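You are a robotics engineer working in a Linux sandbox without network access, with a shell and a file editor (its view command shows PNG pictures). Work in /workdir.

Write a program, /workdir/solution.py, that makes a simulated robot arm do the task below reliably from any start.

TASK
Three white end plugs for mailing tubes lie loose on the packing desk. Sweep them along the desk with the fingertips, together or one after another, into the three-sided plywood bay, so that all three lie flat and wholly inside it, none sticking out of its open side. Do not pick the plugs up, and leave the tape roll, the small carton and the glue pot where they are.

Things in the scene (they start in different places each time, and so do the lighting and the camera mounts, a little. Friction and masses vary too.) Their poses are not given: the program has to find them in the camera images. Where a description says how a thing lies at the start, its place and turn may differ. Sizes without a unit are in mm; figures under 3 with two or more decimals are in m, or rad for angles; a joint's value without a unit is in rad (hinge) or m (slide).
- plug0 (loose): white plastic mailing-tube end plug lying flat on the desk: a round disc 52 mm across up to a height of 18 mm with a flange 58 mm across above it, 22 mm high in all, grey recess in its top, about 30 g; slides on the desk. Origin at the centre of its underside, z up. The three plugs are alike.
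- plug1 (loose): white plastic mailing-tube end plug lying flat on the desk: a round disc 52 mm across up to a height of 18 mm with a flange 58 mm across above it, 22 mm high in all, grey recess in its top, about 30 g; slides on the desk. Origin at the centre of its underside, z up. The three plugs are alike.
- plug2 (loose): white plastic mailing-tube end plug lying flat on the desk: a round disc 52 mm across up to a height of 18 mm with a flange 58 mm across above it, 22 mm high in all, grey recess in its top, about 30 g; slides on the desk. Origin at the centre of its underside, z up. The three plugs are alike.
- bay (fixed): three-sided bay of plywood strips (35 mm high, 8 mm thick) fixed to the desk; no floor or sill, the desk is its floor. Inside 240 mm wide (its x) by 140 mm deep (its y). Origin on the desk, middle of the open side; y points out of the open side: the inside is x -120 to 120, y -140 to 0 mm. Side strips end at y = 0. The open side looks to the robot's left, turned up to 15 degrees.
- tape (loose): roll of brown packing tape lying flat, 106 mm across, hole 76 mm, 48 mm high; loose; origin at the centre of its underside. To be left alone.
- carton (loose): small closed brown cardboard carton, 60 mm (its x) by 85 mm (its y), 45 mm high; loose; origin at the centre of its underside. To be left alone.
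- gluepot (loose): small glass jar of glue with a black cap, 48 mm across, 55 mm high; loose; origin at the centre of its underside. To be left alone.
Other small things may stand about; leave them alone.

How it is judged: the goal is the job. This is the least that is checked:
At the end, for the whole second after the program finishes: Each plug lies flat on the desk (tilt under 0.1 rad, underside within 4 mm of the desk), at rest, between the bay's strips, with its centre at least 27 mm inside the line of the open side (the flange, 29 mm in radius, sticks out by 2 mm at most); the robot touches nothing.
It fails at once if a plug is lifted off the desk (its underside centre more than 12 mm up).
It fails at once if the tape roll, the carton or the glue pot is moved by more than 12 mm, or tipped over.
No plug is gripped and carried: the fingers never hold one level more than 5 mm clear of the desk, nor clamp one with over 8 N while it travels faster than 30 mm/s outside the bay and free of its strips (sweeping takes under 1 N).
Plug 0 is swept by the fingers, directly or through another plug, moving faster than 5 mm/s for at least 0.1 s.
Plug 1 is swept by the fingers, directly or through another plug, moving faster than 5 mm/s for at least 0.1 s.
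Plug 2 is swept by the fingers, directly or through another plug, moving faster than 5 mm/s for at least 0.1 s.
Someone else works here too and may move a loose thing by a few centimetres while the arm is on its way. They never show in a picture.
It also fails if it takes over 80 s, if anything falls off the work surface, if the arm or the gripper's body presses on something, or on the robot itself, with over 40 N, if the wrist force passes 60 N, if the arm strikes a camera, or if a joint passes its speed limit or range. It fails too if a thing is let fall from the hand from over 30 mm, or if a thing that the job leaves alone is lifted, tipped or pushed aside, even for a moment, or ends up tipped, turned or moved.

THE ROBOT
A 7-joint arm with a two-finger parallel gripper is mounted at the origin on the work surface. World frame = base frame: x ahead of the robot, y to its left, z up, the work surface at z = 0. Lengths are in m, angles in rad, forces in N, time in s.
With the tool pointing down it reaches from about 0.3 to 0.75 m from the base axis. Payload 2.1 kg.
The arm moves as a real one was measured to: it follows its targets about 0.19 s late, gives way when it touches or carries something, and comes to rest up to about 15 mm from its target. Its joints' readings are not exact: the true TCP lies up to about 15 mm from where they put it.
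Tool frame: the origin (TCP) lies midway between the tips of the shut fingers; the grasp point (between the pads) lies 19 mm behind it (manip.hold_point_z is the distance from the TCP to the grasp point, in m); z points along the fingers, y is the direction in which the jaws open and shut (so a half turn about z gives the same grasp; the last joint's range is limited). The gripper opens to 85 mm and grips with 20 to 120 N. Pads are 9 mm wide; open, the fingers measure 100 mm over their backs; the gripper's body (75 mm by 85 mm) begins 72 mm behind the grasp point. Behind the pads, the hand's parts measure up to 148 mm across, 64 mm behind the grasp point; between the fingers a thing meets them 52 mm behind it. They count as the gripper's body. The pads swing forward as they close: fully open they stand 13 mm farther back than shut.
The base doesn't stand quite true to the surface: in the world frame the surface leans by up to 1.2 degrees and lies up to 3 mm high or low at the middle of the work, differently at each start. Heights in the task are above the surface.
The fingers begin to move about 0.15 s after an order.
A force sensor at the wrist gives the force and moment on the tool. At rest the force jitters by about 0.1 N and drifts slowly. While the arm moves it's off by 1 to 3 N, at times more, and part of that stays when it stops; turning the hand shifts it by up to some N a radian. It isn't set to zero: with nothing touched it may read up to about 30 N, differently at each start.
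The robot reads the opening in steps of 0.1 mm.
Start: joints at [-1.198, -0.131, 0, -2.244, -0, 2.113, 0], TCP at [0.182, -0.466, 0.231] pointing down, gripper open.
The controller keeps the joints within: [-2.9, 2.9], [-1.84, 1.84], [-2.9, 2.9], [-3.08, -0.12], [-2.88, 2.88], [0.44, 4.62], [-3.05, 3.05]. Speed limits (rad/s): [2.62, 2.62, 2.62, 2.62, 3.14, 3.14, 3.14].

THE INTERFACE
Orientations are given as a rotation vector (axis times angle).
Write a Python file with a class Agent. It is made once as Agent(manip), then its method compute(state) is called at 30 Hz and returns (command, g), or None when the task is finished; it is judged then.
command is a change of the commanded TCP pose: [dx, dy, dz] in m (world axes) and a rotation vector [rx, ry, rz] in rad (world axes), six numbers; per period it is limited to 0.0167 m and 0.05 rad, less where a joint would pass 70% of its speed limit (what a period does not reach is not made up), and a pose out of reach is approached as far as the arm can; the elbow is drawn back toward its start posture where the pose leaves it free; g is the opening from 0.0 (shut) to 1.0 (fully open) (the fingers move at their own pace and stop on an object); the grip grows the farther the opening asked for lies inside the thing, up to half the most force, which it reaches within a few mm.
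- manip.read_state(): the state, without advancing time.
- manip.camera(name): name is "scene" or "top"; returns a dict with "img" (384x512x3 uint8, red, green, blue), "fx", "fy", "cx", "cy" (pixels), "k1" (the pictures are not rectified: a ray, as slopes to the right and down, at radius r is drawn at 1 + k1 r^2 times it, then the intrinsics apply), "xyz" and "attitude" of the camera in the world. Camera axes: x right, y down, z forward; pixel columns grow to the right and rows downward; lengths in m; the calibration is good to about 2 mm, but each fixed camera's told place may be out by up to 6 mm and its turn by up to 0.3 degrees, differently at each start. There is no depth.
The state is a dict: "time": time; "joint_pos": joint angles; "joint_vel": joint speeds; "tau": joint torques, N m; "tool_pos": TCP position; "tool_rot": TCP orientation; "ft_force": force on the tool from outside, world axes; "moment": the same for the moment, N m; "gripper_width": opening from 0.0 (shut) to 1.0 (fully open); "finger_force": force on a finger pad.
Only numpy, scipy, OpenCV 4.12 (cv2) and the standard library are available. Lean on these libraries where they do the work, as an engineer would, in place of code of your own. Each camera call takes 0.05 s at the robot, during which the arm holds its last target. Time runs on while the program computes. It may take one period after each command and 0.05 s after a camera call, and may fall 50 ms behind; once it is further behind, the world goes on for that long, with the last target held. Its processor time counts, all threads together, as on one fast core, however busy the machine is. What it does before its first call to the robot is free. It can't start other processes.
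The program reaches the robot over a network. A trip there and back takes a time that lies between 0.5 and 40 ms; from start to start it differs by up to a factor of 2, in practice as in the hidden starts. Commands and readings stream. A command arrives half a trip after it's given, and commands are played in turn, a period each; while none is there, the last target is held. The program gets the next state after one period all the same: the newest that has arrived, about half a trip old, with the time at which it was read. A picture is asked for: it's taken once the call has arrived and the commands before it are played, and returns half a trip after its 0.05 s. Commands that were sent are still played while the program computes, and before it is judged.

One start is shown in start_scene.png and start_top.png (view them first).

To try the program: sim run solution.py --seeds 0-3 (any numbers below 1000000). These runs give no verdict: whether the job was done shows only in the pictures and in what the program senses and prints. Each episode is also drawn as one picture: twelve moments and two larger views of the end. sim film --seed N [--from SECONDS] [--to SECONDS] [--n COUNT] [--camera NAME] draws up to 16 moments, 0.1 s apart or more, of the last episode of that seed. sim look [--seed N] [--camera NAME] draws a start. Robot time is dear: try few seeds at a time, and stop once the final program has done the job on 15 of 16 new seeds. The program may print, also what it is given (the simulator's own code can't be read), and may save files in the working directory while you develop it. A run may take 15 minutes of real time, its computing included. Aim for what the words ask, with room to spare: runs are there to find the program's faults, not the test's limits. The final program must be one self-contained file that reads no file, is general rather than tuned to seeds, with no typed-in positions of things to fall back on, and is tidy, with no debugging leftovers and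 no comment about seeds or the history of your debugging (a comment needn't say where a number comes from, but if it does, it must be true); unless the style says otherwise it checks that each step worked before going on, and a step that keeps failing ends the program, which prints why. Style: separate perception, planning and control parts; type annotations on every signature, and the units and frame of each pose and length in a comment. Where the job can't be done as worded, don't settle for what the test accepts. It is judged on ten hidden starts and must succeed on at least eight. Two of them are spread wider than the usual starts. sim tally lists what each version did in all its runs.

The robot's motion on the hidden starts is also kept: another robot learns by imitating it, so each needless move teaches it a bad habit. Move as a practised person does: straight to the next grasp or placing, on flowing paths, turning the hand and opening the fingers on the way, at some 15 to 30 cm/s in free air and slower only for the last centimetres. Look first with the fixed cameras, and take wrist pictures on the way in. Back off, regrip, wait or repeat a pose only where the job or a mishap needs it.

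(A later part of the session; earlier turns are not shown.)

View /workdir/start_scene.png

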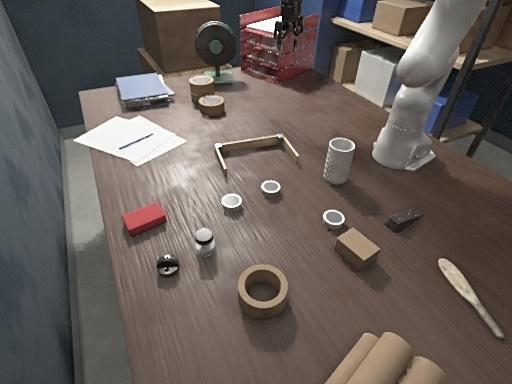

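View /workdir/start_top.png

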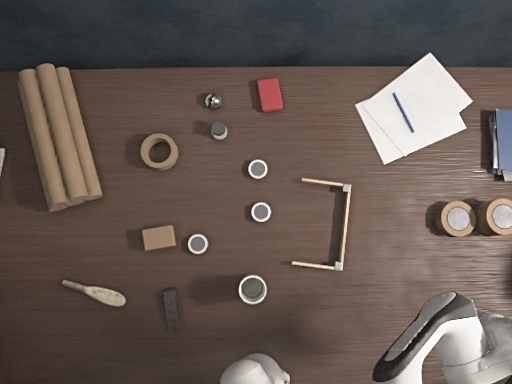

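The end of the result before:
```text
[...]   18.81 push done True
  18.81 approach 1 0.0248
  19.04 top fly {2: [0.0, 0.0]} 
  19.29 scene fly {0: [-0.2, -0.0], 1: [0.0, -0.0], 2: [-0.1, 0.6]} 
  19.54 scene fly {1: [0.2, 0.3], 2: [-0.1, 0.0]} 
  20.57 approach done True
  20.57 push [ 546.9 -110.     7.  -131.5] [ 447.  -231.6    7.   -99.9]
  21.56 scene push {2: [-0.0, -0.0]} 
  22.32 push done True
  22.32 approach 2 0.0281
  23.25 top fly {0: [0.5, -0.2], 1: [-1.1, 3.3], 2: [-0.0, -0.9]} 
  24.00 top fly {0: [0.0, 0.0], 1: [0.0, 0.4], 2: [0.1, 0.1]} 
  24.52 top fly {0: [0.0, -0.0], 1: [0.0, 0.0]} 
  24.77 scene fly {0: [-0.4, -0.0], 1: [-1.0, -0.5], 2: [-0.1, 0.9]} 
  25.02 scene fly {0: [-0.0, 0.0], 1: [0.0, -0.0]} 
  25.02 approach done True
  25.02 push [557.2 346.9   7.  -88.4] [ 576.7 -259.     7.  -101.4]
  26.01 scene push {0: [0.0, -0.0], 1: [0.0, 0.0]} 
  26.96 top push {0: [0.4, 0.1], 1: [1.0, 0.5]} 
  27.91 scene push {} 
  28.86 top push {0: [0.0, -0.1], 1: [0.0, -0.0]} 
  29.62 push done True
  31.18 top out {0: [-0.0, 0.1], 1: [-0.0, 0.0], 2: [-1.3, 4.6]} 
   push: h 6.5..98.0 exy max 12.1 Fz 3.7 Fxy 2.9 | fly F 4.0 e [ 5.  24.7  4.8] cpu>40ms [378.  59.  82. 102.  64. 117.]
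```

```bash
cd /workdir; sed -n 1,480p solution.py
```

```bash
cd /workdir; sed -n '481,$p' solution.py | head -c 29500; awk 'length>120{print FILENAME": "FNR}' solution.py; wc -l solution.py
```

```text
"""Sweep three mailing-tube end plugs into a three-sided bay with the fingertips.

The half-open fingers form a notch that keeps a round plug centred, so each plug is
steered along a smooth curve to its own place in the bay, one plug after another.

Frames and units (m, rad, s and N throughout, unless a comment says px):
  world  the robot's base frame.
  desk   world x and y, with h the height above the (slightly leaning) desk in place of z.
  bay    origin in the middle of the open side, y pointing out of it.
  hand   origin at the TCP, x at the pose's yaw, y along the jaws, z up; it pushes along x or -x.
A "pose" is [x, y, h, yaw] of the TCP in the desk frame, with the fingers pointing down.
"""
from __future__ import annotations

import itertools
from collections import deque
from dataclasses import dataclass, field, replace
from typing import Any, Generator, Iterator

import cv2
import numpy as np
from scipy.optimize import least_squares, linear_sum_assignment, minimize
from scipy.spatial.transform import Rotation

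cv2.setNumThreads(1)

Array = np.ndarray
State = dict[str, Any]

# Sizes of the things, m.
PLUG_COUNT = 3
PLUG_RADIUS = 0.029
PLUG_RECESS_RADIUS = 0.0215
PLUG_HEIGHT = 0.022
BAY_HALF_WIDTH = 0.120
BAY_DEPTH = 0.140
BAY_HEIGHT = 0.035
STRIP_THICKNESS = 0.008
TAPE_RADIUS, TAPE_HOLE_RADIUS, TAPE_HEIGHT = 0.053, 0.038, 0.048
CARTON_HALF_SIZE, CARTON_HEIGHT = np.array([0.030, 0.0425]), 0.045
POT_RADIUS, POT_HEIGHT = 0.024, 0.055

# The part of the desk that is mapped: corners in desk x, y and cell size, m.
MAP_LOW = np.array([0.13, -0.58])
MAP_HIGH = np.array([0.84, 0.55])
CELL = 0.0025
MAP_SHAPE = tuple(int(n) for n in np.round((MAP_HIGH - MAP_LOW) / CELL))


class Failure(Exception):
    """The job cannot go on; the message says why."""


def unit(angle: Array | float) -> Array:
    """Unit vectors (..., 2) at the given angles (rad)."""
    return np.stack([np.cos(angle), np.sin(angle)], axis=-1)


def turn(angle: float) -> Array:
    """Matrix of a turn in the plane (rad)."""
    return np.array([[np.cos(angle), -np.sin(angle)], [np.sin(angle), np.cos(angle)]])


def grid(low: Array, shape: tuple[int, ...], step: float = CELL) -> Array:
    """Points (rows, columns, 2) from the corner `low`: x down the rows, y along them (m)."""
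    return (np.moveaxis(np.indices(shape), 0, -1) * step + low).astype(np.float32)


MAP_POINTS = grid(MAP_LOW, MAP_SHAPE)  # desk x, y of every cell, m


@dataclass(frozen=True)
class Bay:
    origin: Array  # desk x, y, m
    angle: float   # of the bay's x axis in the desk frame, rad

    def to_desk(self, points: Array) -> Array:
        """Bay frame to desk frame, (..., 2), m."""
        return points @ turn(self.angle).T + self.origin

    def to_bay(self, points: Array) -> Array:
        """Desk frame to bay frame, (..., 2), m."""
        return (points - self.origin) @ turn(self.angle)

    def strip_distance(self, points: Array) -> Array:
        """Distance (m, negative inside) from points (bay frame, m) to the nearest strip."""
        half = STRIP_THICKNESS / 2
        across, out = np.abs(points[..., 0]), points[..., 1]
        side = np.hypot(across - BAY_HALF_WIDTH - half, out - np.clip(out, -BAY_DEPTH - half, -half))
        back = np.hypot(np.maximum(across - BAY_HALF_WIDTH - half, 0), out + BAY_DEPTH + half)
        return np.minimum(side, back) - half


@dataclass
class Obstacle:
    """A thing to be left alone."""
    outline: Array             # convex footprint (n, 2), desk x, y, m
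    height: float              # m
    looks: dict[str, Array] = field(default_factory=dict)  # per camera, its first picture in map cells


# The arm's links as modified Denavit-Hartenberg rows: a (m), d (m), alpha (rad).
LINKS = [(0, 0.333, 0), (0, 0, -np.pi / 2), (0, 0.316, np.pi / 2), (0.0825, 0, np.pi / 2),
         (-0.0825, 0.384, -np.pi / 2), (0, 0, np.pi / 2), (0.088, 0, np.pi / 2)]


def link_frames(joints: Array) -> Array:
    """World poses (7, 4, 4) of the arm's links at the joint angles (rad)."""
    frames = [np.eye(4)]
    for (a, d, alpha), angle in zip(LINKS, joints):
        ca, sa, c, s = np.cos(alpha), np.sin(alpha), np.cos(angle), np.sin(angle)
        frames.append(frames[-1] @ [[c, -s, 0, a], [s * ca, c * ca, -sa, -sa * d],
                                    [s * sa, c * sa, ca, ca * d], [0, 0, 0, 1]])
    return np.array(frames[1:])


def jacobian(joints: Array, point: Array) -> Array:
    """Shift (m) and turn (rad) of the hand at a world point per joint angle, (6, 7), world axes."""
    frames = link_frames(joints)
    axes = frames[:, :3, 2]
    return np.hstack([np.cross(axes, point - frames[:, :3, 3]), axes]).T


# ======================================================================================
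# Perception
# ======================================================================================

PLUG_MATCH = 0.73      # least correlation that counts as a plug
TALLEST = 0.16         # m; the heights of unknown things are searched up to here
NUDGE = 0.005          # m; a thing seen farther than this from its believed place has moved
TRACKING_REACH = 0.08  # m; how far from its believed place an obstacle is looked for
CAP_RADIUS = 0.0335    # m; the dark round cap on top of the wrist, on the tool's axis
CAP_OFFSET = np.array([0.086, 0.074, 0.0])  # its centre in the frame of link 6, m


@dataclass(frozen=True)
class Camera:
    """A fixed camera, and the desk plane under it."""
    position: Array    # world, m
    axes: Array        # columns: the camera's axes in the world
    focal: Array       # px
    centre: Array      # px
    k1: float
    plane: Array = field(default_factory=lambda: np.zeros(3))  # desk at world z = plane . (1, x, y)

    @staticmethod
    def from_shot(shot: dict[str, Any]) -> Camera:
        return Camera(np.asarray(shot["xyz"], float), Rotation.from_rotvec(shot["attitude"]).as_matrix(),
                      np.array([shot["fx"], shot["fy"]]), np.array([shot["cx"], shot["cy"]]), shot["k1"])

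    def project(self, points: Array) -> Array:
        """World points (..., 3), m, to pixels (..., 2)."""
        seen = (points - self.position) @ self.axes
        slope = seen[..., :2] / seen[..., 2:]
        squared = slope[..., :1] ** 2 + slope[..., 1:] ** 2
        return slope * (1 + self.k1 * squared) * self.focal + self.centre

    def pixels(self, xy: Array, height: Array | float) -> Array:
        """Pixels of the points at desk x, y (..., 2) and `height` (m)."""
        z = height + self.plane[0] + xy @ self.plane[1:]
        return self.project(np.concatenate([xy, z[..., None]], axis=-1))

    def resample(self, image: Array, xy: Array, height: float) -> Array:
        """The image's values at desk points (rows, columns, 2) at `height` (m)."""
        return cv2.remap(image, self.pixels(xy, height).astype(np.float32), None, cv2.INTER_LINEAR,
                         borderMode=cv2.BORDER_REPLICATE)


def best_match(scores: Array) -> tuple[Array, float]:
    """Sub-cell (row, column) and value of the highest score."""
    row, column = np.unravel_index(np.argmax(scores), scores.shape)
    peak = np.array([row, column], float)
    for axis, (line, at) in enumerate(((scores[:, column], row), (scores[row], column))):
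        if 0 < at < len(line) - 1:
            before, middle, after = line[at - 1:at + 2]
            peak[axis] += 0.5 * (before - after) / min(before - 2 * middle + after, -1e-9)
    return peak, float(scores[row, column])


def disc(radius: float, cells: int, step: float = CELL) -> Array:
    """A soft-edged disc of `radius` (m) in a square reaching `cells` cells from its centre."""
    distance = np.linalg.norm(grid(np.full(2, -cells * step), (2 * cells + 1,) * 2, step), axis=-1)
    return np.clip((radius - distance) / (1.5 * step) + 0.5, 0, 1).astype(np.float32)


class PlugFinder:
    """Finds plugs in one camera by their white ring around a grey recess."""
    REACH = 13  # template half size, cells

    def __init__(self, camera: Camera) -> None:
        self.pixels = camera.pixels(MAP_POINTS, PLUG_HEIGHT).astype(np.float32)
        self.template = disc(PLUG_RADIUS, self.REACH) - 0.6 * disc(PLUG_RECESS_RADIUS, self.REACH)

    def find(self, image: Array) -> Array:
        """Centres (n, 2) of up to three plugs, desk x, y, m."""
        view = cv2.remap(image, self.pixels, None, cv2.INTER_LINEAR)
        scores = cv2.matchTemplate(view[..., 2].astype(np.float32), self.template, cv2.TM_CCOEFF_NORMED)
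        found = []
        while len(found) < PLUG_COUNT:
            cell, score = best_match(scores)
            if score < PLUG_MATCH:
                break
            found.append(MAP_LOW + (cell + self.REACH) * CELL)
            cv2.circle(scores, (round(cell[1]), round(cell[0])), int(1.5 * PLUG_RADIUS / CELL), 0, -1)
        return np.reshape(found, (-1, 2))


def search_bay(camera: Camera, image: Array) -> Bay:
    """Rough bay pose: the best match of its three strips to thin plywood-coloured lines."""
    step = 0.004
    shape = tuple(int(n) for n in (MAP_HIGH - MAP_LOW) / step)
    view = camera.resample(image, grid(MAP_LOW, shape, step), BAY_HEIGHT).astype(np.float32)
    yellow = view[..., 1] - view[..., 2]
    lines = np.minimum(cv2.morphologyEx(yellow, cv2.MORPH_TOPHAT, np.ones((7, 7), np.uint8)), 20)
    corner = np.array([-0.19, -0.20])  # of the template, from the bay's origin, desk axes, m
    points = grid(corner, (95, 66), step)
    best_score, best = 0.0, None
    for angle in np.radians(np.arange(-30, 31, 3)):
        bay = Bay(np.zeros(2), angle)
        template = np.clip(1 - bay.strip_distance(bay.to_bay(points)) / step, 0, 1).astype(np.float32)
        cell, score = best_match(cv2.matchTemplate(lines, template, cv2.TM_CCOEFF_NORMED))
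        if score > best_score:
            best_score, best = score, Bay(MAP_LOW + cell * step - corner, angle)
    if best_score < 0.35:
        raise Failure("the bay was not found in the top picture")
    return best


def refine_bay(camera: Camera, image: Array, guess: Bay) -> Bay:
    """Fit the bay to its strips' bright tops, each looked for in a profile across it."""
    side, back = BAY_HALF_WIDTH + STRIP_THICKNESS / 2, -BAY_DEPTH - STRIP_THICKNESS / 2
    pieces = [(np.array([x, y]), np.array([1.0, 0.0])) for x in (-side, side) for y in (-0.04, -0.09)]
    pieces += [(np.array([x, back]), np.array([0.0, 1.0])) for x in (-0.06, 0.0, 0.06)]
    step, reach = 0.001, 34  # across a strip: m, samples to each side
    samples = grid(np.array([-reach, -25]) * step, (2 * reach + 1, 51), step)
    brightness = image[..., 1].astype(np.float32)
    rows, offsets = [], []
    for centre, normal in pieces:
        if normal @ (centre - guess.to_bay(camera.position[:2])) < 0:
            normal = -normal  # now away from the camera: that edge always borders the desk
        points = centre + samples[..., :1] * normal + samples[..., 1:] * normal[::-1]
        profile = camera.resample(brightness, guess.to_desk(points), BAY_HEIGHT).mean(axis=1)
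        kernel = np.array([-0.3] * 4 + [0.3] * 4 + [1.0] * 4 + [-1.0] * 4)  # over twice the thickness
        cell, _ = best_match(np.correlate(profile, kernel)[:, None])
        offsets.append((cell[0] + (len(kernel) - 1) / 2 - reach) * step)
        rows.append([*normal, centre[0] * normal[1] - centre[1] * normal[0]])
    change = least_squares(lambda c: np.array(rows) @ c - offsets, np.zeros(3), loss="soft_l1", f_scale=0.001).x
    return Bay(guess.to_desk(change[:2]), guess.angle + change[2])


def register(cameras: dict[str, Camera], marks: dict[str, Array], heights: Array) -> dict[str, Camera]:
    """Adjust the desk plane and the told camera poses until both cameras agree.

    `marks` holds, per camera, the same landmarks (n, 2) in desk x, y; they lie at `heights` (m).
    """
    seen = {name: cameras[name].pixels(marks[name], heights) for name in cameras}
    middle = marks["top"].mean(axis=0)
    spread = np.concatenate([[0.003, 0.012, 0.012]] + [[0.0035] * 3 + [0.003] * 3] * len(cameras))  # m, rad

    def adjusted(values: Array) -> dict[str, Camera]:
        plane = np.array([values[0] - values[1:3] @ middle, *values[1:3]])
        return {name: replace(camera, plane=plane, position=camera.position + change[:3],
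                              axes=Rotation.from_rotvec(change[3:]).as_matrix() @ camera.axes)
                for (name, camera), change in zip(cameras.items(), values[3:len(spread)].reshape(-1, 6))}

    def misfit(values: Array) -> Array:
        points = marks["top"] + values[len(spread):].reshape(-1, 2)
        errors = [(camera.pixels(points, heights) - seen[name]).ravel() / 0.3
                  for name, camera in adjusted(values).items()]
        return np.concatenate(errors + [values[:len(spread)] / spread])

    start = np.zeros(len(spread) + marks["top"].size)
    return adjusted(least_squares(misfit, start, method="lm", xtol=1e-3, ftol=1e-3).x)


def cells_around(outline: Array, margin: float) -> Array:
    """A grid of desk points that covers an outline (desk x, y, m) and a margin (m) around it."""
    size = np.round(np.ptp(outline, axis=0) / CELL).astype(int) + 2 * round(margin / CELL) + 1
    return grid(outline.min(axis=0) - round(margin / CELL) * CELL, tuple(size))


def circle(centre: Array, radius: float) -> Array:
    """Outline (n, 2) of a round thing, desk x, y, m."""
    return centre + radius * unit(np.linspace(0, 2 * np.pi, 24, endpoint=False))


def paint(mask: Array, outline: Array, value: int, margin: float = 0.0) -> None:
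    """Fill a convex outline (desk x, y, m), grown by `margin` (m), in a map-sized mask."""
    corners = np.round((outline - MAP_LOW)[:, ::-1] / CELL * 16).astype(np.int32)
    cv2.fillConvexPoly(mask, corners, value, shift=4)
    if margin:
        cv2.polylines(mask, [corners], True, value, round(2 * margin / CELL), shift=4)


def raised(top: Camera, xy: Array, height: float) -> Array:
    """Where a point at `height` really is, if the top camera draws it at xy on the desk (m)."""
    return xy + (top.position[:2] - xy) * height / top.position[2]


def lowered(top: Camera, xy: Array, height: float) -> Array:
    """Where on the desk the top camera draws a point at xy and `height` (m)."""
    return xy + (xy - top.position[:2]) * height / (top.position[2] - height)


def find_brown_thing(top: Camera, image: Array, shapes: list[tuple[Array, Array]], height: float,
                     name: str) -> Obstacle:
    """The best match among (template, outline about its centre) pairs to a light brown top at `height` (m)."""
    view = top.resample(image, MAP_POINTS, height).astype(np.float32)
    brown = np.minimum(view[..., 0] - view[..., 2], 3 * (view[..., 1] - view[..., 2]))
    matches = [best_match(cv2.matchTemplate(brown, template, cv2.TM_CCOEFF_NORMED)) for template, _ in shapes]
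    (cell, score), (template, outline) = max(zip(matches, shapes), key=lambda pair: pair[0][1])
    if score < 0.55:
        raise Failure(f"the {name} was not found in the top picture")
    return Obstacle(outline + MAP_LOW + (cell + len(template) // 2) * CELL, height)


def find_tape(top: Camera, image: Array) -> Obstacle:
    ring = disc(TAPE_RADIUS, 25) - disc(TAPE_HOLE_RADIUS, 25)
    return find_brown_thing(top, image, [(ring, circle(np.zeros(2), TAPE_RADIUS))], TAPE_HEIGHT, "tape roll")


def find_carton(top: Camera, image: Array) -> Obstacle:
    points = grid(np.full(2, -24 * CELL), (49, 49))
    corners = CARTON_HALF_SIZE * [[1, 1], [-1, 1], [-1, -1], [1, -1]]
    shapes = []
    for angle in np.radians(np.arange(0, 180, 7.5)):
        depth = (CARTON_HALF_SIZE - np.abs(points @ turn(angle))).min(axis=-1)
        shapes.append((np.clip(depth / (1.5 * CELL) + 0.5, 0, 1).astype(np.float32), corners @ turn(angle).T))
    return find_brown_thing(top, image, shapes, CARTON_HEIGHT, "carton")


def edge_strength(view: Array) -> Array:
    """Gradient magnitude of a picture's logarithm, over all colours."""
    level = np.log(view.astype(np.float32) + 20)
    return np.hypot(cv2.Sobel(level, -1, 1, 0), cv2.Sobel(level, -1, 0, 1)).sum(axis=-1)


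def local_median(values: Array) -> Array:
    """The desk's own value around each cell of a map whose values lie between 0 and 1."""
    coarse = np.clip(cv2.resize(values, None, fx=0.25, fy=0.25, interpolation=cv2.INTER_AREA) * 255, 0, 255)
    padded = np.pad(np.round(coarse).astype(np.uint8), 15, constant_values=round(np.median(coarse)))
    return cv2.resize(cv2.medianBlur(padded, 31)[15:-15, 15:-15] / np.float32(255), MAP_SHAPE[::-1])


def find_blobs(top: Camera, image: Array, bay: Bay, plugs: Array, known: list[Obstacle]) -> list[Array]:
    """Convex outlines (as drawn on the desk, m) of other things, told from desk and shadows by hue."""
    view = top.resample(image, MAP_POINTS, 0.0)
    level = np.log(cv2.GaussianBlur(view.astype(np.float32), (0, 0), 1.0) + 8)
    warmth, yellowness = level[..., 0] - level[..., 2], level[..., 1] - level[..., 2]
    desk_warmth, desk_yellowness, desk_level = (local_median(x) for x in (warmth, yellowness, level[..., 1] / 8))
    recesses = np.round((lowered(top, plugs, PLUG_HEIGHT) - MAP_LOW) / CELL).astype(int)  # these are neutral grey
    grey = warmth < 0.6 * desk_warmth + 0.4 * np.median(warmth[tuple(recesses.T)])
    tan = (yellowness > desk_yellowness) & (level[..., 1] > 8 * desk_level + 0.25)
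    coloured = np.abs(warmth - yellowness - desk_warmth + desk_yellowness) > 0.3
    mask = (grey | tan | coloured).astype(np.uint8)
    bay_corners = bay.to_desk(np.array([[1, 0], [-1, 0], [-1, -1], [1, -1]]) * [BAY_HALF_WIDTH, BAY_DEPTH])
    paint(mask, lowered(top, bay_corners, BAY_HEIGHT / 2), 0, 0.02)
    for thing in known + [Obstacle(circle(plug, PLUG_RADIUS), PLUG_HEIGHT) for plug in plugs]:
        for height in (0.0, thing.height):
            paint(mask, lowered(top, thing.outline, height), 0, 0.007)
    mask = cv2.morphologyEx(mask, cv2.MORPH_OPEN, np.ones((4, 4), np.uint8), anchor=(2, 2))
    edges = cv2.dilate(edge_strength(cv2.GaussianBlur(view, (0, 0), 1.5)), np.ones((5, 5), np.uint8))
    blobs = []
    for contour in cv2.findContours(mask, cv2.RETR_EXTERNAL, cv2.CHAIN_APPROX_NONE)[0]:
        columns, rows = contour[:, 0].T
        hull = cv2.convexHull(contour)
        is_robot = rows.min() == 0
        is_glare = np.median(edges[rows, columns]) < 0.9
        if not is_robot and not is_glare and cv2.contourArea(hull) * CELL ** 2 > 0.02 ** 2:
            blobs.append(MAP_LOW + hull[:, 0, ::-1] * CELL)
    return blobs


def height_of(cameras: dict[str, Camera], images: dict[str, Array], blob: Array) -> float:
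    """Height (m) at which the edges of a blob (as drawn on the desk, m) coincide in both cameras."""
    points = cells_around(blob, 2 * CELL)
    if len(points) > 40:
        points = points[::2, ::2]
    from_above = edge_strength(cameras["top"].resample(images["top"], points, 0.0))
    heights = np.arange(0.0, TALLEST, 0.004)
    scores = [cv2.matchTemplate(
        edge_strength(cameras["scene"].resample(images["scene"], raised(cameras["top"], points, height), height)),
        from_above, cv2.TM_CCOEFF_NORMED)[0, 0] for height in heights]
    return float(heights[np.argmax(scores)])


def find_obstacles(cameras: dict[str, Camera], images: dict[str, Array], bay: Bay, plugs: Array) -> list[Obstacle]:
    """Everything that stands on the desk but the bay and the plugs."""
    top = cameras["top"]
    obstacles = [find_tape(top, images["top"]), find_carton(top, images["top"])]
    pots = 0
    for blob in find_blobs(top, images["top"], bay, plugs, obstacles):
        middle, radius = cv2.minEnclosingCircle(blob.astype(np.float32))
        if 0.6 * POT_RADIUS < radius < 1.6 * POT_RADIUS:  # the glue pot, or a thing that could be taken for it
            centre = raised(top, np.array(middle), POT_HEIGHT / 2)
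            obstacles.append(Obstacle(circle(centre, max(POT_RADIUS + 0.001, radius - 0.007)), POT_HEIGHT))
            pots += 1
            continue
        height = height_of(cameras, images, blob)
        is_paper = height < 0.02 and np.ptp(blob, axis=0).min() > 0.13
        if not is_paper:
            both = np.vstack([blob, raised(top, blob, height)]).astype(np.float32)
            obstacles.append(Obstacle(cv2.convexHull(both)[:, 0].astype(float), height))
    if not pots:
        raise Failure("the glue pot was not found in the top picture")
    for thing in obstacles:
        points = cells_around(thing.outline, 2 * CELL)
        thing.looks = {name: camera.resample(images[name], points, thing.height) for name, camera in cameras.items()}
    return obstacles


def find_cap(top: Camera, image: Array, expected: Array) -> Array | None:
    """Pixel of the centre of the wrist's cap, expected near a world point (m); None if not seen."""
    step, reach = 0.002, 19
    level = replace(top, plane=np.zeros(3))
    corner = expected[:2] - (reach + 14) * step
    shade = np.minimum(image[..., 1], 170).astype(np.float32)
    view = level.resample(shade, grid(corner, (2 * (reach + 14) + 1,) * 2, step), expected[2])
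    rim = disc(CAP_RADIUS + 0.004, reach, step) - 1.4 * disc(CAP_RADIUS, reach, step)
    cell, _ = best_match(cv2.matchTemplate(view, rim, cv2.TM_CCOEFF_NORMED))
    centre = corner + (cell + reach) * step
    rays, radii = unit(np.linspace(0, 2 * np.pi, 48, endpoint=False)), CAP_RADIUS + np.linspace(-0.007, 0.007, 29)
    profiles = level.resample(shade, centre + rays[:, None] * radii[:, None], expected[2])
    rise = profiles[:, 6:] - profiles[:, :-6]
    edge = radii[3:-3][rise.argmax(axis=1)] - CAP_RADIUS
    good = rise.max(axis=1) > 15
    model = np.column_stack([rays, np.ones(len(rays))])
    for tolerance in (0.003, 0.002, 0.0015):
        if good.sum() < 26:
            return None
        fit = np.linalg.lstsq(model[good], edge[good], rcond=None)[0]
        good &= np.abs(model @ fit - edge) < tolerance
    return level.pixels(centre + fit[:2], expected[2])


class HandFilter:
    """Kalman filter for how far the true hand lies from where the joints' readings put it.

    Its state: seven joint offsets (rad), and a shift (m) and turn (rad) of the base against the cameras.
    """
    USUAL = np.array([0, 0.0024, 0.003, -0.007, 0, 0, 0] + [0.0] * 6)  # this arm's average, as measured
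    SPREAD = np.full(13, 0.004)

    def __init__(self) -> None:
        self.mean = self.USUAL.copy()
        self.covariance = np.diag(self.SPREAD ** 2)

    @staticmethod
    def sensitivity(joints: Array, point: Array) -> Array:
        """Error (world, m) of a point of the hand (world, m) per unit of state, (3, 13)."""
        return np.hstack([jacobian(joints, point)[:3], np.eye(3), np.cross(np.eye(3), point).T])

    def error(self, joints: Array, point: Array) -> Array:
        """True minus read position of a point of the hand, world, m."""
        return self.sensitivity(joints, point) @ self.mean

    def update(self, model: Array, surprise: Array, noise: float) -> None:
        """Take in a measurement that differs by `surprise` from its prediction; outliers are dropped."""
        spread = model @ self.covariance @ model.T + noise ** 2 * np.eye(len(model))
        if surprise @ np.linalg.solve(spread, surprise) < 30:
            gain = self.covariance @ model.T @ np.linalg.inv(spread)
            self.mean = self.mean + gain @ surprise
            self.covariance = self.covariance - gain @ model @ self.covariance

    def doubt_height(self) -> None:
        """Forget how high the hand is."""
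        self.covariance[9, 9] += 0.01 ** 2


class Perception:
    """Keeps the bay, the plugs, the obstacles and the hand's true place up to date."""

    def __init__(self, shots: dict[str, dict[str, Any]]) -> None:
        images = {name: shot["img"] for name, shot in shots.items()}
        told = {name: Camera.from_shot(shot) for name, shot in shots.items()}
        rough = refine_bay(told["top"], images["top"], search_bay(told["top"], images["top"]))
        self.cameras = self.calibrate(told, images, rough)
        self.finders = {name: PlugFinder(camera) for name, camera in self.cameras.items()}
        self.bay = refine_bay(self.cameras["top"], images["top"], rough)
        self.plugs = self.finders["top"].find(images["top"])  # centres (3, 2), desk x, y, m
```

```text
        if len(self.plugs) < PLUG_COUNT:
            raise Failure(f"only {len(self.plugs)} plugs were found in the top picture")
        self.obstacles = find_obstacles(self.cameras, images, self.bay, self.plugs)
        self.hand = HandFilter()

    @staticmethod
    def calibrate(told: dict[str, Camera], images: dict[str, Array], rough: Bay) -> dict[str, Camera]:
        """Register the cameras on the plugs that both see and on the bay's back corners."""
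        plugs = {name: PlugFinder(camera).find(images[name]) for name, camera in told.items()}
        pairs = np.nonzero(np.linalg.norm(plugs["top"][:, None] - plugs["scene"], axis=-1) < 0.035)
        corners = np.array([[-BAY_HALF_WIDTH, -BAY_DEPTH], [BAY_HALF_WIDTH, -BAY_DEPTH]])
        marks = {name: np.vstack([plugs[name][chosen], refine_bay(told[name], images[name], rough).to_desk(corners)])
                 for name, chosen in zip(("top", "scene"), pairs)}
        return register(told, marks, np.array([PLUG_HEIGHT] * len(pairs[0]) + [BAY_HEIGHT] * 2))

    def desk_level(self, xy: Array) -> float:
        """World z (m) of the desk at x, y (m)."""
        return float(self.cameras["top"].plane @ [1, *xy])

    def hand_position(self, state: State) -> Array:
        """The TCP's true x, y, h in the desk frame, m."""
        position = state["tool_pos"] + self.hand.error(state["joint_pos"], state["tool_pos"])
        return position - [0, 0, self.desk_level(position[:2])]

    def track_plugs(self, name: str, image: Array) -> set[int]:
        """Move each believed plug to the nearest one in view; returns which were seen."""
        found = self.finders[name].find(image)
        seen, matches = linear_sum_assignment(np.sqrt(np.linalg.norm(self.plugs[:, None] - found, axis=-1)))
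        self.plugs[seen] = found[matches]
        return set(seen.tolist())

    def track_obstacles(self, name: str, image: Array) -> bool:
        """Follow obstacles that someone has shifted; True if any was."""
        shifted = False
        for thing in self.obstacles:
            if (thing.outline < MAP_LOW + 0.03).any() or (thing.outline > MAP_HIGH - 0.03).any():
                continue  # only partly on the map, and far from the work
            points = cells_around(thing.outline, 2 * CELL + TRACKING_REACH)
            view = self.cameras[name].resample(image, points, thing.height)
            look = thing.looks[name]
            scores = cv2.matchTemplate(view, look, cv2.TM_CCOEFF_NORMED)
            cell, score = best_match(scores)
            middle = len(scores) // 2
            shift = (cell - middle) * CELL
            row, column = np.round(cell).astype(int)
            match = view[row:row + look.shape[0], column:column + look.shape[1]]
            same_colour = np.ptp(np.log(match.mean(axis=(0, 1)) / look.mean(axis=(0, 1)))) < 0.1
            if (NUDGE < np.linalg.norm(shift) < 0.9 * TRACKING_REACH and same_colour
                    and score > max(0.8, scores[middle, middle] + 0.1)):
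                thing.outline = thing.outline + shift
                shifted = True
        return shifted

    def see_wrist(self, image: Array, joints: Array, speed: float) -> None:
        """Correct the hand's place by the wrist's cap in a top picture taken at `speed` (m/s)."""
        top = self.cameras["top"]
        read = (link_frames(joints)[5] @ [*CAP_OFFSET, 1])[:3]
        expected = read + self.hand.error(joints, read)
        pixel = find_cap(top, image, expected)
        if pixel is not None:
            slope = (top.project(expected + 1e-3 * np.eye(3)) - top.project(expected)).T / 1e-3  # px per m
            self.hand.update(slope @ self.hand.sensitivity(joints, read), pixel - top.project(expected),
                             0.7 + 2.0 * speed)

    def feel_desk(self, state: State, tip_drop: float, noise: float) -> None:
        """Correct the hand's height: the TCP is now `tip_drop` above the desk, give or take `noise` (m)."""
        model = self.hand.sensitivity(state["joint_pos"], state["tool_pos"])[2:]
        self.hand.update(model, tip_drop - self.hand_position(state)[2:], noise)


# ======================================================================================
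# Planning
# ======================================================================================

PERIOD = 1 / 30           # s
OPENING = 0.47            # share of the full opening: 40 mm between the pads
NOTCH_DEPTH = 0.0225      # m from the TCP ahead to the centre of a plug seated between the fingers
TIP_DROP = -0.002         # m; h of the TCP when the half-open fingertips touch the desk
SWEEP_HEIGHT = TIP_DROP + 0.009  # m; h of the TCP while it sweeps
# Upright cylinders that hold the half-open hand: y and bottom z in the hand frame, and radius, m.
HAND_PARTS = np.array([(-0.026, 0.0, 0.009), (0.026, 0.0, 0.009),        # fingertips
                       (-0.038, 0.058, 0.017), (0.038, 0.058, 0.017),    # finger links
                       (-0.052, 0.080, 0.020), (0.052, 0.080, 0.020),    # knuckles
                       (0.0, 0.072, 0.048)])                             # body
WANTED_ROOM = 0.030       # m of clearance beyond which a path gains nothing
LEAST_ROOM = 0.004        # m of clearance below which a sweep is not tried
BAY_CREDIT = 0.010        # m added to clearances from the bay, which may be brushed
PLUG_CREDIT = 0.020       # m added to clearances from other plugs, which may be brushed
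STANDOFF = (0.016, 0.025)  # m; least and usual distance of the hand behind its seat on a plug when it lands
MAX_SKEW = 0.45           # rad between the hand and the plug's way at which the plug stays seated
BARRED = 100.0            # cost of what cannot be done
REACH = (0.33, 0.77)      # m from the base's axis
WRIST_RANGE = 2.8         # rad the hand may be turned from the arm's own direction
# Places for the three plugs (bay frame, m); the later sets keep nearer to the robot.
PLACE_SETS = np.array([[(-0.066, -0.075), (0.0, -0.075), (0.066, -0.075)],
                       [(-0.076, -0.075), (-0.013, -0.070), (0.050, -0.056)],
                       [(-0.076, -0.062), (-0.020, -0.100), (0.024, -0.052)]])
FLY_SPEED, SWEEP_SPEED, NEAR_SPEED, TOUCH_SPEED = 0.28, 0.16, 0.08, 0.03  # m/s
TURN_SPEED = 1.2          # rad/s


@dataclass
class Sweep:
    """One plug's way into the bay."""
    plug: int
    centres: Array   # the plug's path (n, 2), desk x, y, m
    poses: Array     # the hand's path (n + 1, 4); the first pose stands off behind the plug
    flip: float      # 0 or pi, rad: the hand's yaw less the way it faces the plug

    def room(self, plugs: Array, room_map: RoomMap) -> Array:
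        """Clearance (m) at each pose, with the plugs at desk x, y (m)."""
        poses, centres = self.poses[None], self.centres[None]
        tips = hand_part_centres(poses)[:, :, :2]
        return np.min([room_map.of_sweep(poses, centres)] + [sweep_room_from_plug(other, tips, centres)
                                                            for other in np.delete(plugs, self.plug, axis=0)], axis=0)[0]


def hand_part_centres(poses: Array) -> Array:
    """Desk x, y (..., parts, 2) of the hand's parts at poses (..., 4), m."""
    across = unit(poses[..., 3] + np.pi / 2)
    return poses[..., None, :2] + across[..., None, :] * HAND_PARTS[:, :1].astype(poses.dtype)


def gap(beside: Array, above: Array) -> Array:
    """Distance (m) of two upright bodies from their level and vertical gaps; negative if they overlap."""
    return np.where(above > 0, np.hypot(np.maximum(beside, 0), above), beside)


def room_from_plug(centre: Array, parts: Array, heights: Array) -> Array:
    """Clearance (m) between a plug and the hand, given its part centres and the TCP's h (desk frame, m)."""
    beside = np.hypot(parts[..., 0] - centre[0], parts[..., 1] - centre[1]) - PLUG_RADIUS - HAND_PARTS[:, 2]
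    return gap(beside, heights[..., None] + HAND_PARTS[:, 1] - PLUG_HEIGHT).min(axis=-1)


def sweep_room_from_plug(other: Array, tips: Array, centres: Array) -> Array:
    """Credited clearance (m) between another plug and sweeps' fingertips (m, n + 1, 2, 2) and plugs (m, n, 2)."""
    x, y = other.astype(np.float32)
    room = np.hypot(tips[..., 0] - x, tips[..., 1] - y).min(axis=-1) - PLUG_RADIUS - HAND_PARTS[0, 2]
    room[:, 1:] = np.minimum(room[:, 1:], np.hypot(centres[..., 0] - x, centres[..., 1] - y) - 2 * PLUG_RADIUS)
    room[:, 0] -= PLUG_CREDIT / 2  # landing on a plug is worse than brushing it
    return room + PLUG_CREDIT


class RoomMap:
    """Distance maps of the bay and of the obstacles in three classes of height."""

    def __init__(self, bay: Bay, obstacles: list[Obstacle]) -> None:
        layers = [bay.strip_distance(bay.to_bay(MAP_POINTS))]
        tops = [BAY_HEIGHT]
        for low, high in ((-1.0, 0.03), (0.03, POT_HEIGHT), (POT_HEIGHT, np.inf)):
            free = np.ones(MAP_SHAPE, np.uint8)
            members = [thing for thing in obstacles if low < thing.height <= high]
            for thing in members:
                paint(free, thing.outline, 0)
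            layers.append(np.minimum(cv2.distanceTransform(free, cv2.DIST_L2, 5) * CELL, 1.0))
            tops.append(max([0.03] + [thing.height for thing in members]))
        self.distances = np.dstack(layers).astype(np.float32)  # m
        self.tops = np.array(tops, np.float32)                 # m
        self.credits = np.array([BAY_CREDIT, 0, 0, 0], np.float32)

    def around(self, xy: Array, radius: Array | float, bottom: Array | float) -> Array:
        """Clearance (m) of upright cylinders at desk x, y (m, n, ..., 2) whose bottoms are at h (m)."""
        cells = ((xy - MAP_LOW) / CELL).astype(np.float32).reshape(len(xy), -1, 2)
        distances = cv2.remap(self.distances, cells[..., 1], cells[..., 0], cv2.INTER_LINEAR,
                              borderMode=cv2.BORDER_REPLICATE).reshape(*xy.shape[:-1], -1)
        return np.min([gap(distances[..., layer] - np.float32(radius), np.float32(bottom) - top) + credit
                       for layer, (top, credit) in enumerate(zip(self.tops, self.credits))], axis=0)

    def of_hand(self, poses: Array) -> Array:
        """Clearance (m) of the hand at poses (m, n, 4)."""
        return self.around(hand_part_centres(poses), HAND_PARTS[:, 2], poses[..., 2:3] + HAND_PARTS[:, 1]).min(axis=-1)

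    def of_sweep(self, poses: Array, centres: Array) -> Array:
        """Clearance (m) of hand (m, n + 1, 4) and plug (m, n, 2) along sweeps."""
        room = self.of_hand(poses)
        room[:, 1:] = np.minimum(room[:, 1:], self.around(centres, PLUG_RADIUS, 0.0))
        return room


def crowding(room: Array) -> Array:
    """Cost, as m of extra path, of the clearances (m, n) along sweeps (m)."""
    lack = np.maximum(1 - room / WANTED_ROOM, 0) ** 2
    return 1.2 * lack.max(axis=1) + 1.5 * lack.mean(axis=1)


class Curves:
    """Candidate sweeps of one plug along cubic Bezier curves, with their costs as m of path.

    A row of `shapes` holds: the headings at the start and at the place (rad), the lengths of the two
    handles (m), the hand's skew from the heading at the start (rad) and its stand-off from the plug (m).
    """
    STEP = np.array([0.2, 0.12, 0.03, 0.04, 0.2, 0.004])  # by how much each is varied in a search

    def __init__(self, start: Array, place: Array, shapes: Array, room_map: RoomMap, count: int = 24) -> None:
        self.start, self.place, self.shapes = start, place, shapes
        leave, arrive, out, into, skew, standoff = shapes.T[..., None]
        controls = np.stack(np.broadcast_arrays(start, start + out * unit(leave[:, 0]),
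                                                place - into * unit(arrive[:, 0]), place), axis=1)
        u = np.linspace(0, 1, count)[:, None]
        v = 1 - u
        centres = np.hstack([v ** 3, 3 * v * v * u, 3 * v * u * u, u ** 3]) @ controls
        tangents = np.hstack([v * v, 2 * v * u, u * u]) @ np.diff(controls, axis=1)
        headings = np.unwrap(np.arctan2(tangents[:, ::-1, 1], tangents[:, ::-1, 0]), axis=1)[:, ::-1]
        yaws = headings + skew * np.cos(u.T * np.pi / 2) ** 2
        xy = centres - NOTCH_DEPTH * unit(yaws)
        poses = np.dstack([xy, np.full_like(yaws, SWEEP_HEIGHT), yaws])
        poses = np.concatenate([poses[:, :1], poses], axis=1)
        poses[:, 0, :2] -= standoff * unit(yaws[:, 0])
        self.centres, self.poses = centres.astype(np.float32), poses.astype(np.float32)
        self.tips = hand_part_centres(self.poses)[:, :, :2]
        self.wrist = poses[..., 3] - np.arctan2(poses[..., 1], poses[..., 0])  # rad from the arm's direction

        room = room_map.of_sweep(self.poses, self.centres)
        self.room = room.min(axis=1)
        steps = np.linalg.norm(np.diff(centres, axis=1), axis=-1)
        turns = np.abs(np.diff(yaws, axis=1))
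        radius = np.linalg.norm(xy, axis=-1)
        overreach = np.maximum(np.maximum(radius - REACH[1], REACH[0] - radius), 0).max(axis=1)
        self.cost = (steps.sum(axis=1) + 0.05 * turns.sum(axis=1) + 0.003 * (turns ** 2 / (steps + 1e-4)).sum(axis=1)
                     + crowding(room) + 10 * overreach + BARRED * (turns.max(axis=1) > 0.8)
                     + 0.5 * skew[:, 0] ** 2 + 15 * (STANDOFF[1] - standoff[:, 0]))

    def cost_of_plug_at(self, centre: Array) -> Array:
        """Extra cost of another plug lying at desk x, y (m)."""
        return crowding(sweep_room_from_plug(centre, self.tips, self.centres))

    def cost_of_hand(self, pose: Array, flip: float) -> Array:
        """Extra cost of coming from `pose` and of sweeping with `flip` (rad) added to the hand's yaw."""
        starts = self.poses[:, 0]
        return (0.6 * np.hypot(starts[:, 0] - pose[0], starts[:, 1] - pose[1])
                + 0.06 * np.abs(starts[:, 3] + flip - pose[3])
                + BARRED * (np.abs(self.wrist + flip).max(axis=1) > WRIST_RANGE))


def coarse_shapes(start: Array, place: Array, bay: Bay) -> Array:
    """A spread of curve shapes from a plug to a place (desk x, y, m)."""
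    span = max(np.linalg.norm(place - start), 0.04)
    swerves = np.radians([0, *(side * angle for angle in (12, 28, 48, 72, 100, 130) for side in (1, -1))])
    axes = np.meshgrid(np.arctan2(*(place - start)[::-1]) + swerves, bay.angle + np.radians([-110, -90, -70]),
                       [0.3 * span, 0.3 * span + 0.09], [0.3 * span, 0.3 * span + 0.13], 0.0, STANDOFF[1])
    return np.column_stack([axis.ravel() for axis in axes])


def refine_sweep(plug: int, coarse: Curves, others: Array, pose: Array, flip: float, bay: Bay,
                 room_map: RoomMap) -> Sweep | None:
    """Improve the best coarse curves by random search; `others` are the other plugs (desk x, y, m)."""
    inward = bay.angle - np.pi / 2
    low = [-np.inf, inward - 0.4, 0.015, 0.015, -MAX_SKEW, STANDOFF[0]]
    high = [np.inf, inward + 0.4, 0.4, 0.5, MAX_SKEW, STANDOFF[1]]
    random = np.random.default_rng(0)
    curves = coarse
    for kept, scale in ((12, 1.5), (6, 1.0), (3, 0.5), (1, 0.0)):
        cost = curves.cost + curves.cost_of_hand(pose, flip) + sum(curves.cost_of_plug_at(other) for other in others)
        shapes = curves.shapes[np.argsort(cost)[:kept]]
        if scale:
            varied = np.repeat(shapes, 180 // kept, axis=0) + scale * Curves.STEP * random.normal(size=(180, 6))
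            curves = Curves(coarse.start, coarse.place, np.vstack([shapes, np.clip(varied, low, high)]), room_map)
    best = Curves(coarse.start, coarse.place, shapes, room_map, 80)
    if best.room[0] < LEAST_ROOM or cost.min() >= BARRED:
        return None
    return Sweep(plug, best.centres[0], best.poses[0] + [0, 0, 0, flip], flip)


def free_places(bay: Bay, settled: Array) -> Array:
    """Places (desk x, y, m) in the bay that are within reach and not taken by the settled plugs."""
    sets = bay.to_desk(PLACE_SETS)
    farthest = np.linalg.norm(sets, axis=-1).max(axis=1)
    places = sets[np.argmin(np.maximum(farthest, REACH[1] + 0.005))]
    _, taken = linear_sum_assignment(np.linalg.norm(settled[:, None] - places, axis=-1) ** 2)
    return np.delete(places, taken, axis=0)


def plan_sweep(hand: Array, bay: Bay, plugs: Array, waiting: list[int], room_map: RoomMap) -> Sweep:
    """The first sweep of the best order and places for the waiting plugs, starting from the pose `hand`."""
    settled = np.delete(plugs, waiting, axis=0)
    places = free_places(bay, settled)
    spots = range(len(places))
    curves, fixed, by_plug, by_place = {}, {}, {}, {}
    for plug, spot in itertools.product(waiting, spots):
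        option = Curves(plugs[plug], places[spot], coarse_shapes(plugs[plug], places[spot], bay), room_map)
        curves[plug, spot] = option
        fixed[plug, spot] = option.cost + sum(option.cost_of_plug_at(centre) for centre in settled)
        by_plug[plug, spot] = {other: option.cost_of_plug_at(plugs[other]) for other in waiting if other != plug}
        by_place[plug, spot] = {other: option.cost_of_plug_at(places[other]) for other in spots if other != spot}

    def total_cost(choice: tuple[float, tuple[int, ...], tuple[int, ...]]) -> float:
        flip, order, filling = choice
        total, pose = 0.0, hand
        for rank, key in enumerate(zip(order, filling)):
            cost = (fixed[key] + curves[key].cost_of_hand(pose, flip)
                    + sum(by_plug[key][other] for other in order[rank + 1:])
                    + sum(by_place[key][other] for other in filling[:rank]))
            total += cost.min() * (1 + 0.05 * (len(order) - rank))  # roomy sweeps first
            pose = curves[key].poses[cost.argmin(), -1] + [0, 0, 0, flip]
        return total

    choices = sorted(itertools.product((0.0, np.pi), itertools.permutations(waiting), itertools.permutations(spots)),
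                     key=total_cost)
    for flip, plug, spot in dict.fromkeys((flip, order[0], filling[0]) for flip, order, filling in choices):
        sweep = refine_sweep(plug, curves[plug, spot], np.delete(plugs, plug, axis=0), hand, flip, bay, room_map)
        if sweep is not None:
            return sweep
    raise Failure("a plug cannot be swept to the bay without touching something")


def adapt_sweep(old: Sweep, hand: Array, bay: Bay, plugs: Array, room_map: RoomMap) -> Sweep | None:
    """A new curve for the same plug and place after something has moved, if there is a roomy one."""
    start, place = plugs[old.plug], old.centres[-1]
    coarse = Curves(start, place, coarse_shapes(start, place, bay), room_map)
    sweep = refine_sweep(old.plug, coarse, np.delete(plugs, old.plug, axis=0), hand, old.flip, bay, room_map)
    return sweep if sweep is not None and sweep.room(plugs, room_map).min() > 0.6 * WANTED_ROOM else None


def flight_room(paths: Array, plugs: Array, room_map: RoomMap) -> Array:
    """Clearances (1 + plugs, m, n), m, from the obstacles and from each plug along paths of poses (m, n, 4)."""
    parts = hand_part_centres(paths)
    return np.array([room_map.of_hand(paths)] + [room_from_plug(plug, parts, paths[..., 2]) for plug in plugs])


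def plan_flight(start: Array, end: Array, plugs: Array, room_map: RoomMap) -> Array:
    """Poses (n, 4) of the shortest arch from pose to pose that clears everything on the desk."""
    length = np.linalg.norm(end[:2] - start[:2])
    quarter = np.linspace(0, np.pi / 2, 16)
    arches = []
    for top, rise, fall in itertools.product((0.0, 0.04, 0.055, 0.07, 0.09, 0.12, 0.16, 0.2),
                                             (0.02, 0.06, 0.15, 1.0), (0.01, 0.03, 0.06, 0.15, 1.0)):
        top = max(top, start[2], end[2])
        rise, fall = rise * (top > start[2] + 0.005), fall * (top > end[2] + 0.005)
        rise, fall = np.array([rise, fall]) * min(1.0, length / (rise + fall + 1e-9)) / (length + 1e-9)
        share = np.concatenate([rise * (1 - np.cos(quarter)), np.linspace(rise, 1 - fall, 26)[1:-1],
                                1 - fall * (1 - np.sin(quarter))])
        arch = start + share[:, None] * (end - start)
        arch[:, 2] = np.concatenate([start[2] + (top - start[2]) * np.sin(quarter), np.full(24, top),
                                     end[2] + (top - end[2]) * np.cos(quarter)])
        arches.append(arch)
    arches = np.array(arches)
    room = flight_room(arches, plugs, room_map)
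    wanted = np.full_like(room, WANTED_ROOM)
    for index in (0, -1):  # near its ends an arch cannot have much more room than they have
        away = np.linalg.norm(arches[..., :3] - arches[:, index, None, :3], axis=-1)
        wanted = np.minimum(wanted, room[..., index, None] + 0.25 * np.maximum(away - 0.02, 0))
    lengths = np.linalg.norm(np.diff(arches[..., :3], axis=1), axis=-1).sum(axis=1)
    return arches[np.argmin(lengths + 20 * np.maximum(wanted - room, 0).max(axis=(0, 2)))]


def is_as_clear(room: Array, planned: Array) -> bool:
    """Whether a path's clearances (m) are still ample, or no worse than when it was planned."""
    return bool((room > np.minimum(planned, 0.6 * WANTED_ROOM) - 0.003).all())


def distance_along(path: Array) -> Array:
    """Length (m) of a path of poses up to each of them."""
    return np.concatenate([[0], np.cumsum(np.linalg.norm(np.diff(path[:, :3], axis=0), axis=1))])


def timed(path: Array, speeds: Array | float) -> Array:
    """Poses, one a period, along a path at the speeds (m/s) given for its poses."""
    speeds = np.broadcast_to(speeds, len(path))
    durations = np.maximum(np.diff(distance_along(path)) * 2 / (speeds[1:] + speeds[:-1]),
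                           np.abs(np.diff(path[:, 3])) / TURN_SPEED)
    clock = np.concatenate([[0], np.cumsum(durations + 1e-6)])
    ticks = np.linspace(0, clock[-1], max(round(clock[-1] / PERIOD), 1) + 1)[1:]
    return np.column_stack([np.interp(ticks, clock, column) for column in path.T])


def time_flight(path: Array) -> Array:
    """A flight, quick but for its first and last centimetres."""
    along = distance_along(path)
    ramp = np.minimum(1.5 * NEAR_SPEED + 4 * along, NEAR_SPEED + 2.5 * (along[-1] - along))
    return timed(path, np.minimum(ramp, FLY_SPEED))


def time_sweep(sweep: Sweep) -> Array:
    """A sweep that meets the plug gently and slows down in the bay."""
    along = distance_along(sweep.poses)
    ramp = NEAR_SPEED + 1.5 * np.maximum(np.minimum(along - along[1] - 0.01, along[-1] - along), 0)
    return timed(sweep.poses, np.minimum(ramp, SWEEP_SPEED))


# ======================================================================================
# Control
# ======================================================================================

MAX_STEP, MAX_TURN = 0.0165, 0.049  # m and rad per period
# A model of how the arm follows its target, identified from logged motions: springs and dampers
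# at the joints and at the flange, dry friction and inertia at the joints, and a mass at the wrist.
JOINT_SPRING = np.array([40, 30, 50, 25, 35, 25, 10.0])           # N m/rad
JOINT_DAMPER = np.array([4.7, 6.5, 5.5, 5.6, 3.2, 2.1, 1.05])     # N m s/rad
JOINT_FRICTION = np.array([0.65, 1.1, 0.8, 0.8, 0.9, 0.6, 0.39])  # N m
JOINT_INERTIA = np.array([0.3, 0.8, 0.3, 0.15, 0.1, 0.1, 0.04])   # kg m^2
FLANGE_SPRING = np.repeat([400.0, 15.0], 3)                       # N/m and N m/rad
FLANGE_DAMPER = np.repeat([37.0, 2.0], 3)                         # N s/m and N m s/rad
WRIST_MASS = 4.0          # kg
FLANGE_OFFSET = 0.107     # m along the last link's axis
DELAY = 0.08              # s before a command begins to act
ELBOW_RETURN = 0.9        # 1/s at which the controller draws the elbow back
SLIP_RATE = 0.05          # rad/s from which a joint's friction is made up for in full
PROPORTIONAL_GAIN, INTEGRAL_GAIN = 0.25, 1.0  # 1 and 1/s
SMOOTHING = np.hanning(15)[1:-1] / np.hanning(15).sum()


def pointing_down(yaw: float) -> Rotation:
    """World orientation of the tool when it points down with its x axis at `yaw` (rad)."""
    return Rotation.from_euler("xz", [np.pi, yaw])


class Servo:
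    """Smooths a stream of poses and turns it into commands that the soft, sticky arm follows closely."""

    def __init__(self, state: State, perception: Perception) -> None:
        self.perception = perception
        self.position = np.array(state["tool_pos"])                 # commanded, world, m
        self.orientation = Rotation.from_rotvec(state["tool_rot"])  # commanded, world
        self.trim = np.zeros(6)                                     # integrated error, world, m and rad
        self.halt(state)

    def halt(self, state: State) -> None:
        """Drop what was asked for and stay where the hand now is."""
        ahead = Rotation.from_rotvec(state["tool_rot"]).apply([1, 0, 0])
        azimuth = np.arctan2(state["tool_pos"][1], state["tool_pos"][0])
        yaw = azimuth + np.angle(complex(*ahead[:2]) * np.exp(-1j * azimuth))
        pose = np.append(self.perception.hand_position(state), yaw)
        self.offset = self.perception.hand.error(state["joint_pos"], state["tool_pos"])  # world, m
        self.asked = deque([pose] * len(SMOOTHING), maxlen=len(SMOOTHING))
        # The last smoothed goals, a period apart: world x, y, z (m) and yaw (rad) as the joints read them.
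        self.goals = deque([np.append(state["tool_pos"], yaw)] * 6, maxlen=6)
        self.slip = np.zeros(7)  # signed share of each joint's friction being made up for

    @property
    def pose(self) -> Array:
        """The pose last asked for."""
        return self.asked[-1]

    @property
    def expected(self) -> Array:
        """The goal at which the arm should be now."""
        late, share = divmod(DELAY / PERIOD + 2, 1)
        return (1 - share) * self.goals[-1 - int(late)] + share * self.goals[-2 - int(late)]

    def ask(self, state: State, pose: Array) -> None:
        """Take the pose for the next period."""
        self.asked.append(pose)
        self.offset += 0.12 * (self.perception.hand.error(state["joint_pos"], state["tool_pos"]) - self.offset)
        goal = SMOOTHING @ np.array(self.asked)
        goal[2] += self.perception.desk_level(goal[:2])
        goal[:3] -= self.offset
        self.goals.append(goal)

    def lead(self, state: State) -> Array:
        """How far (world, m and rad) the target must run ahead to overcome damping, friction and inertia."""
        joints = state["joint_pos"]
        last_link = link_frames(joints)[-1]
        tool, flange, wrist = (jacobian(joints, point) for point in (
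            state["tool_pos"], last_link[:3, 3] + FLANGE_OFFSET * last_link[:3, 2], last_link[:3, 3]))
        inverse = np.linalg.pinv(tool)
        before, now, after = self.goals[-3], self.goals[-2], self.goals[-1]
        rate = inverse[:, [0, 1, 2, 5]] @ (after - before) / (2 * PERIOD)
        rate -= (np.eye(7) - inverse @ tool)[2] * ELBOW_RETURN * joints[2]
        speeding = inverse[:, [0, 1, 2, 5]] @ (after - 2 * now + before) / PERIOD ** 2
        self.slip += (np.sign(rate) - self.slip) * 0.5 * np.minimum(np.abs(rate) / SLIP_RATE, 1)
        torque = (JOINT_DAMPER * rate + flange.T @ (FLANGE_DAMPER * (flange @ rate)) + JOINT_FRICTION * self.slip
                  + JOINT_INERTIA * speeding + WRIST_MASS * wrist[:3].T @ (wrist[:3] @ speeding))
        return tool @ np.linalg.solve(np.diag(JOINT_SPRING) + flange.T * FLANGE_SPRING @ flange, torque)

    def command(self, state: State) -> Array:
        """The change of the commanded pose for this period: world, m and rad."""
        expected, goal = self.expected, self.goals[-2]
        error = np.append(expected[:3] - state["tool_pos"],
                          (pointing_down(expected[3]) * Rotation.from_rotvec(state["tool_rot"]).inv()).as_rotvec())
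        limit = np.repeat([0.012, 0.03], 3)
        self.trim = np.clip(self.trim + INTEGRAL_GAIN * PERIOD * error, -limit, limit)
        lead = self.lead(state) + self.trim + PROPORTIONAL_GAIN * np.clip(error, -limit, limit)
        step = goal[:3] + lead[:3] - self.position
        target = pointing_down(goal[3] + lead[5])
        twist = (Rotation.from_rotvec([*lead[3:5], 0]) * target * self.orientation.inv()).as_rotvec()
        step *= min(1.0, MAX_STEP / (np.linalg.norm(step) + 1e-12))
        twist *= min(1.0, MAX_TURN / (np.linalg.norm(twist) + 1e-12))
        self.position = self.position + step
        self.orientation = Rotation.from_rotvec(twist) * self.orientation
        return np.append(step, twist)


class ForceGauge:
    """The force on the tool (world, N) against what the sensor read in free air."""

    def __init__(self) -> None:
        self.readings: deque[Array] = deque(maxlen=16)
        self.zero = np.zeros(3)

    def add(self, state: State) -> None:
        self.readings.append(np.asarray(state["ft_force"]))

    def tare(self) -> None:
        """Take the last half second, but for its latest readings, as free air."""
        self.zero = np.median(list(self.readings)[:max(len(self.readings) - 4, 1)], axis=0)

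    @property
    def force(self) -> Array:
        return np.mean(list(self.readings)[-2:], axis=0) - self.zero


# ======================================================================================
# The job
# ======================================================================================

TOUCH_FORCE = 3.0         # N upward that means the fingertips have met the desk
PRESS_FORCE = 6.0         # N upward that means they press on something in a sweep
BUMP_FORCE = 12.0         # N that means the hand is blocked
TOUCH_START, TOUCH_END = 0.016, -0.028  # m; h between which the desk is felt for
PLUG_TOP = TIP_DROP + 0solution.py: 595
1199 solution.py
```

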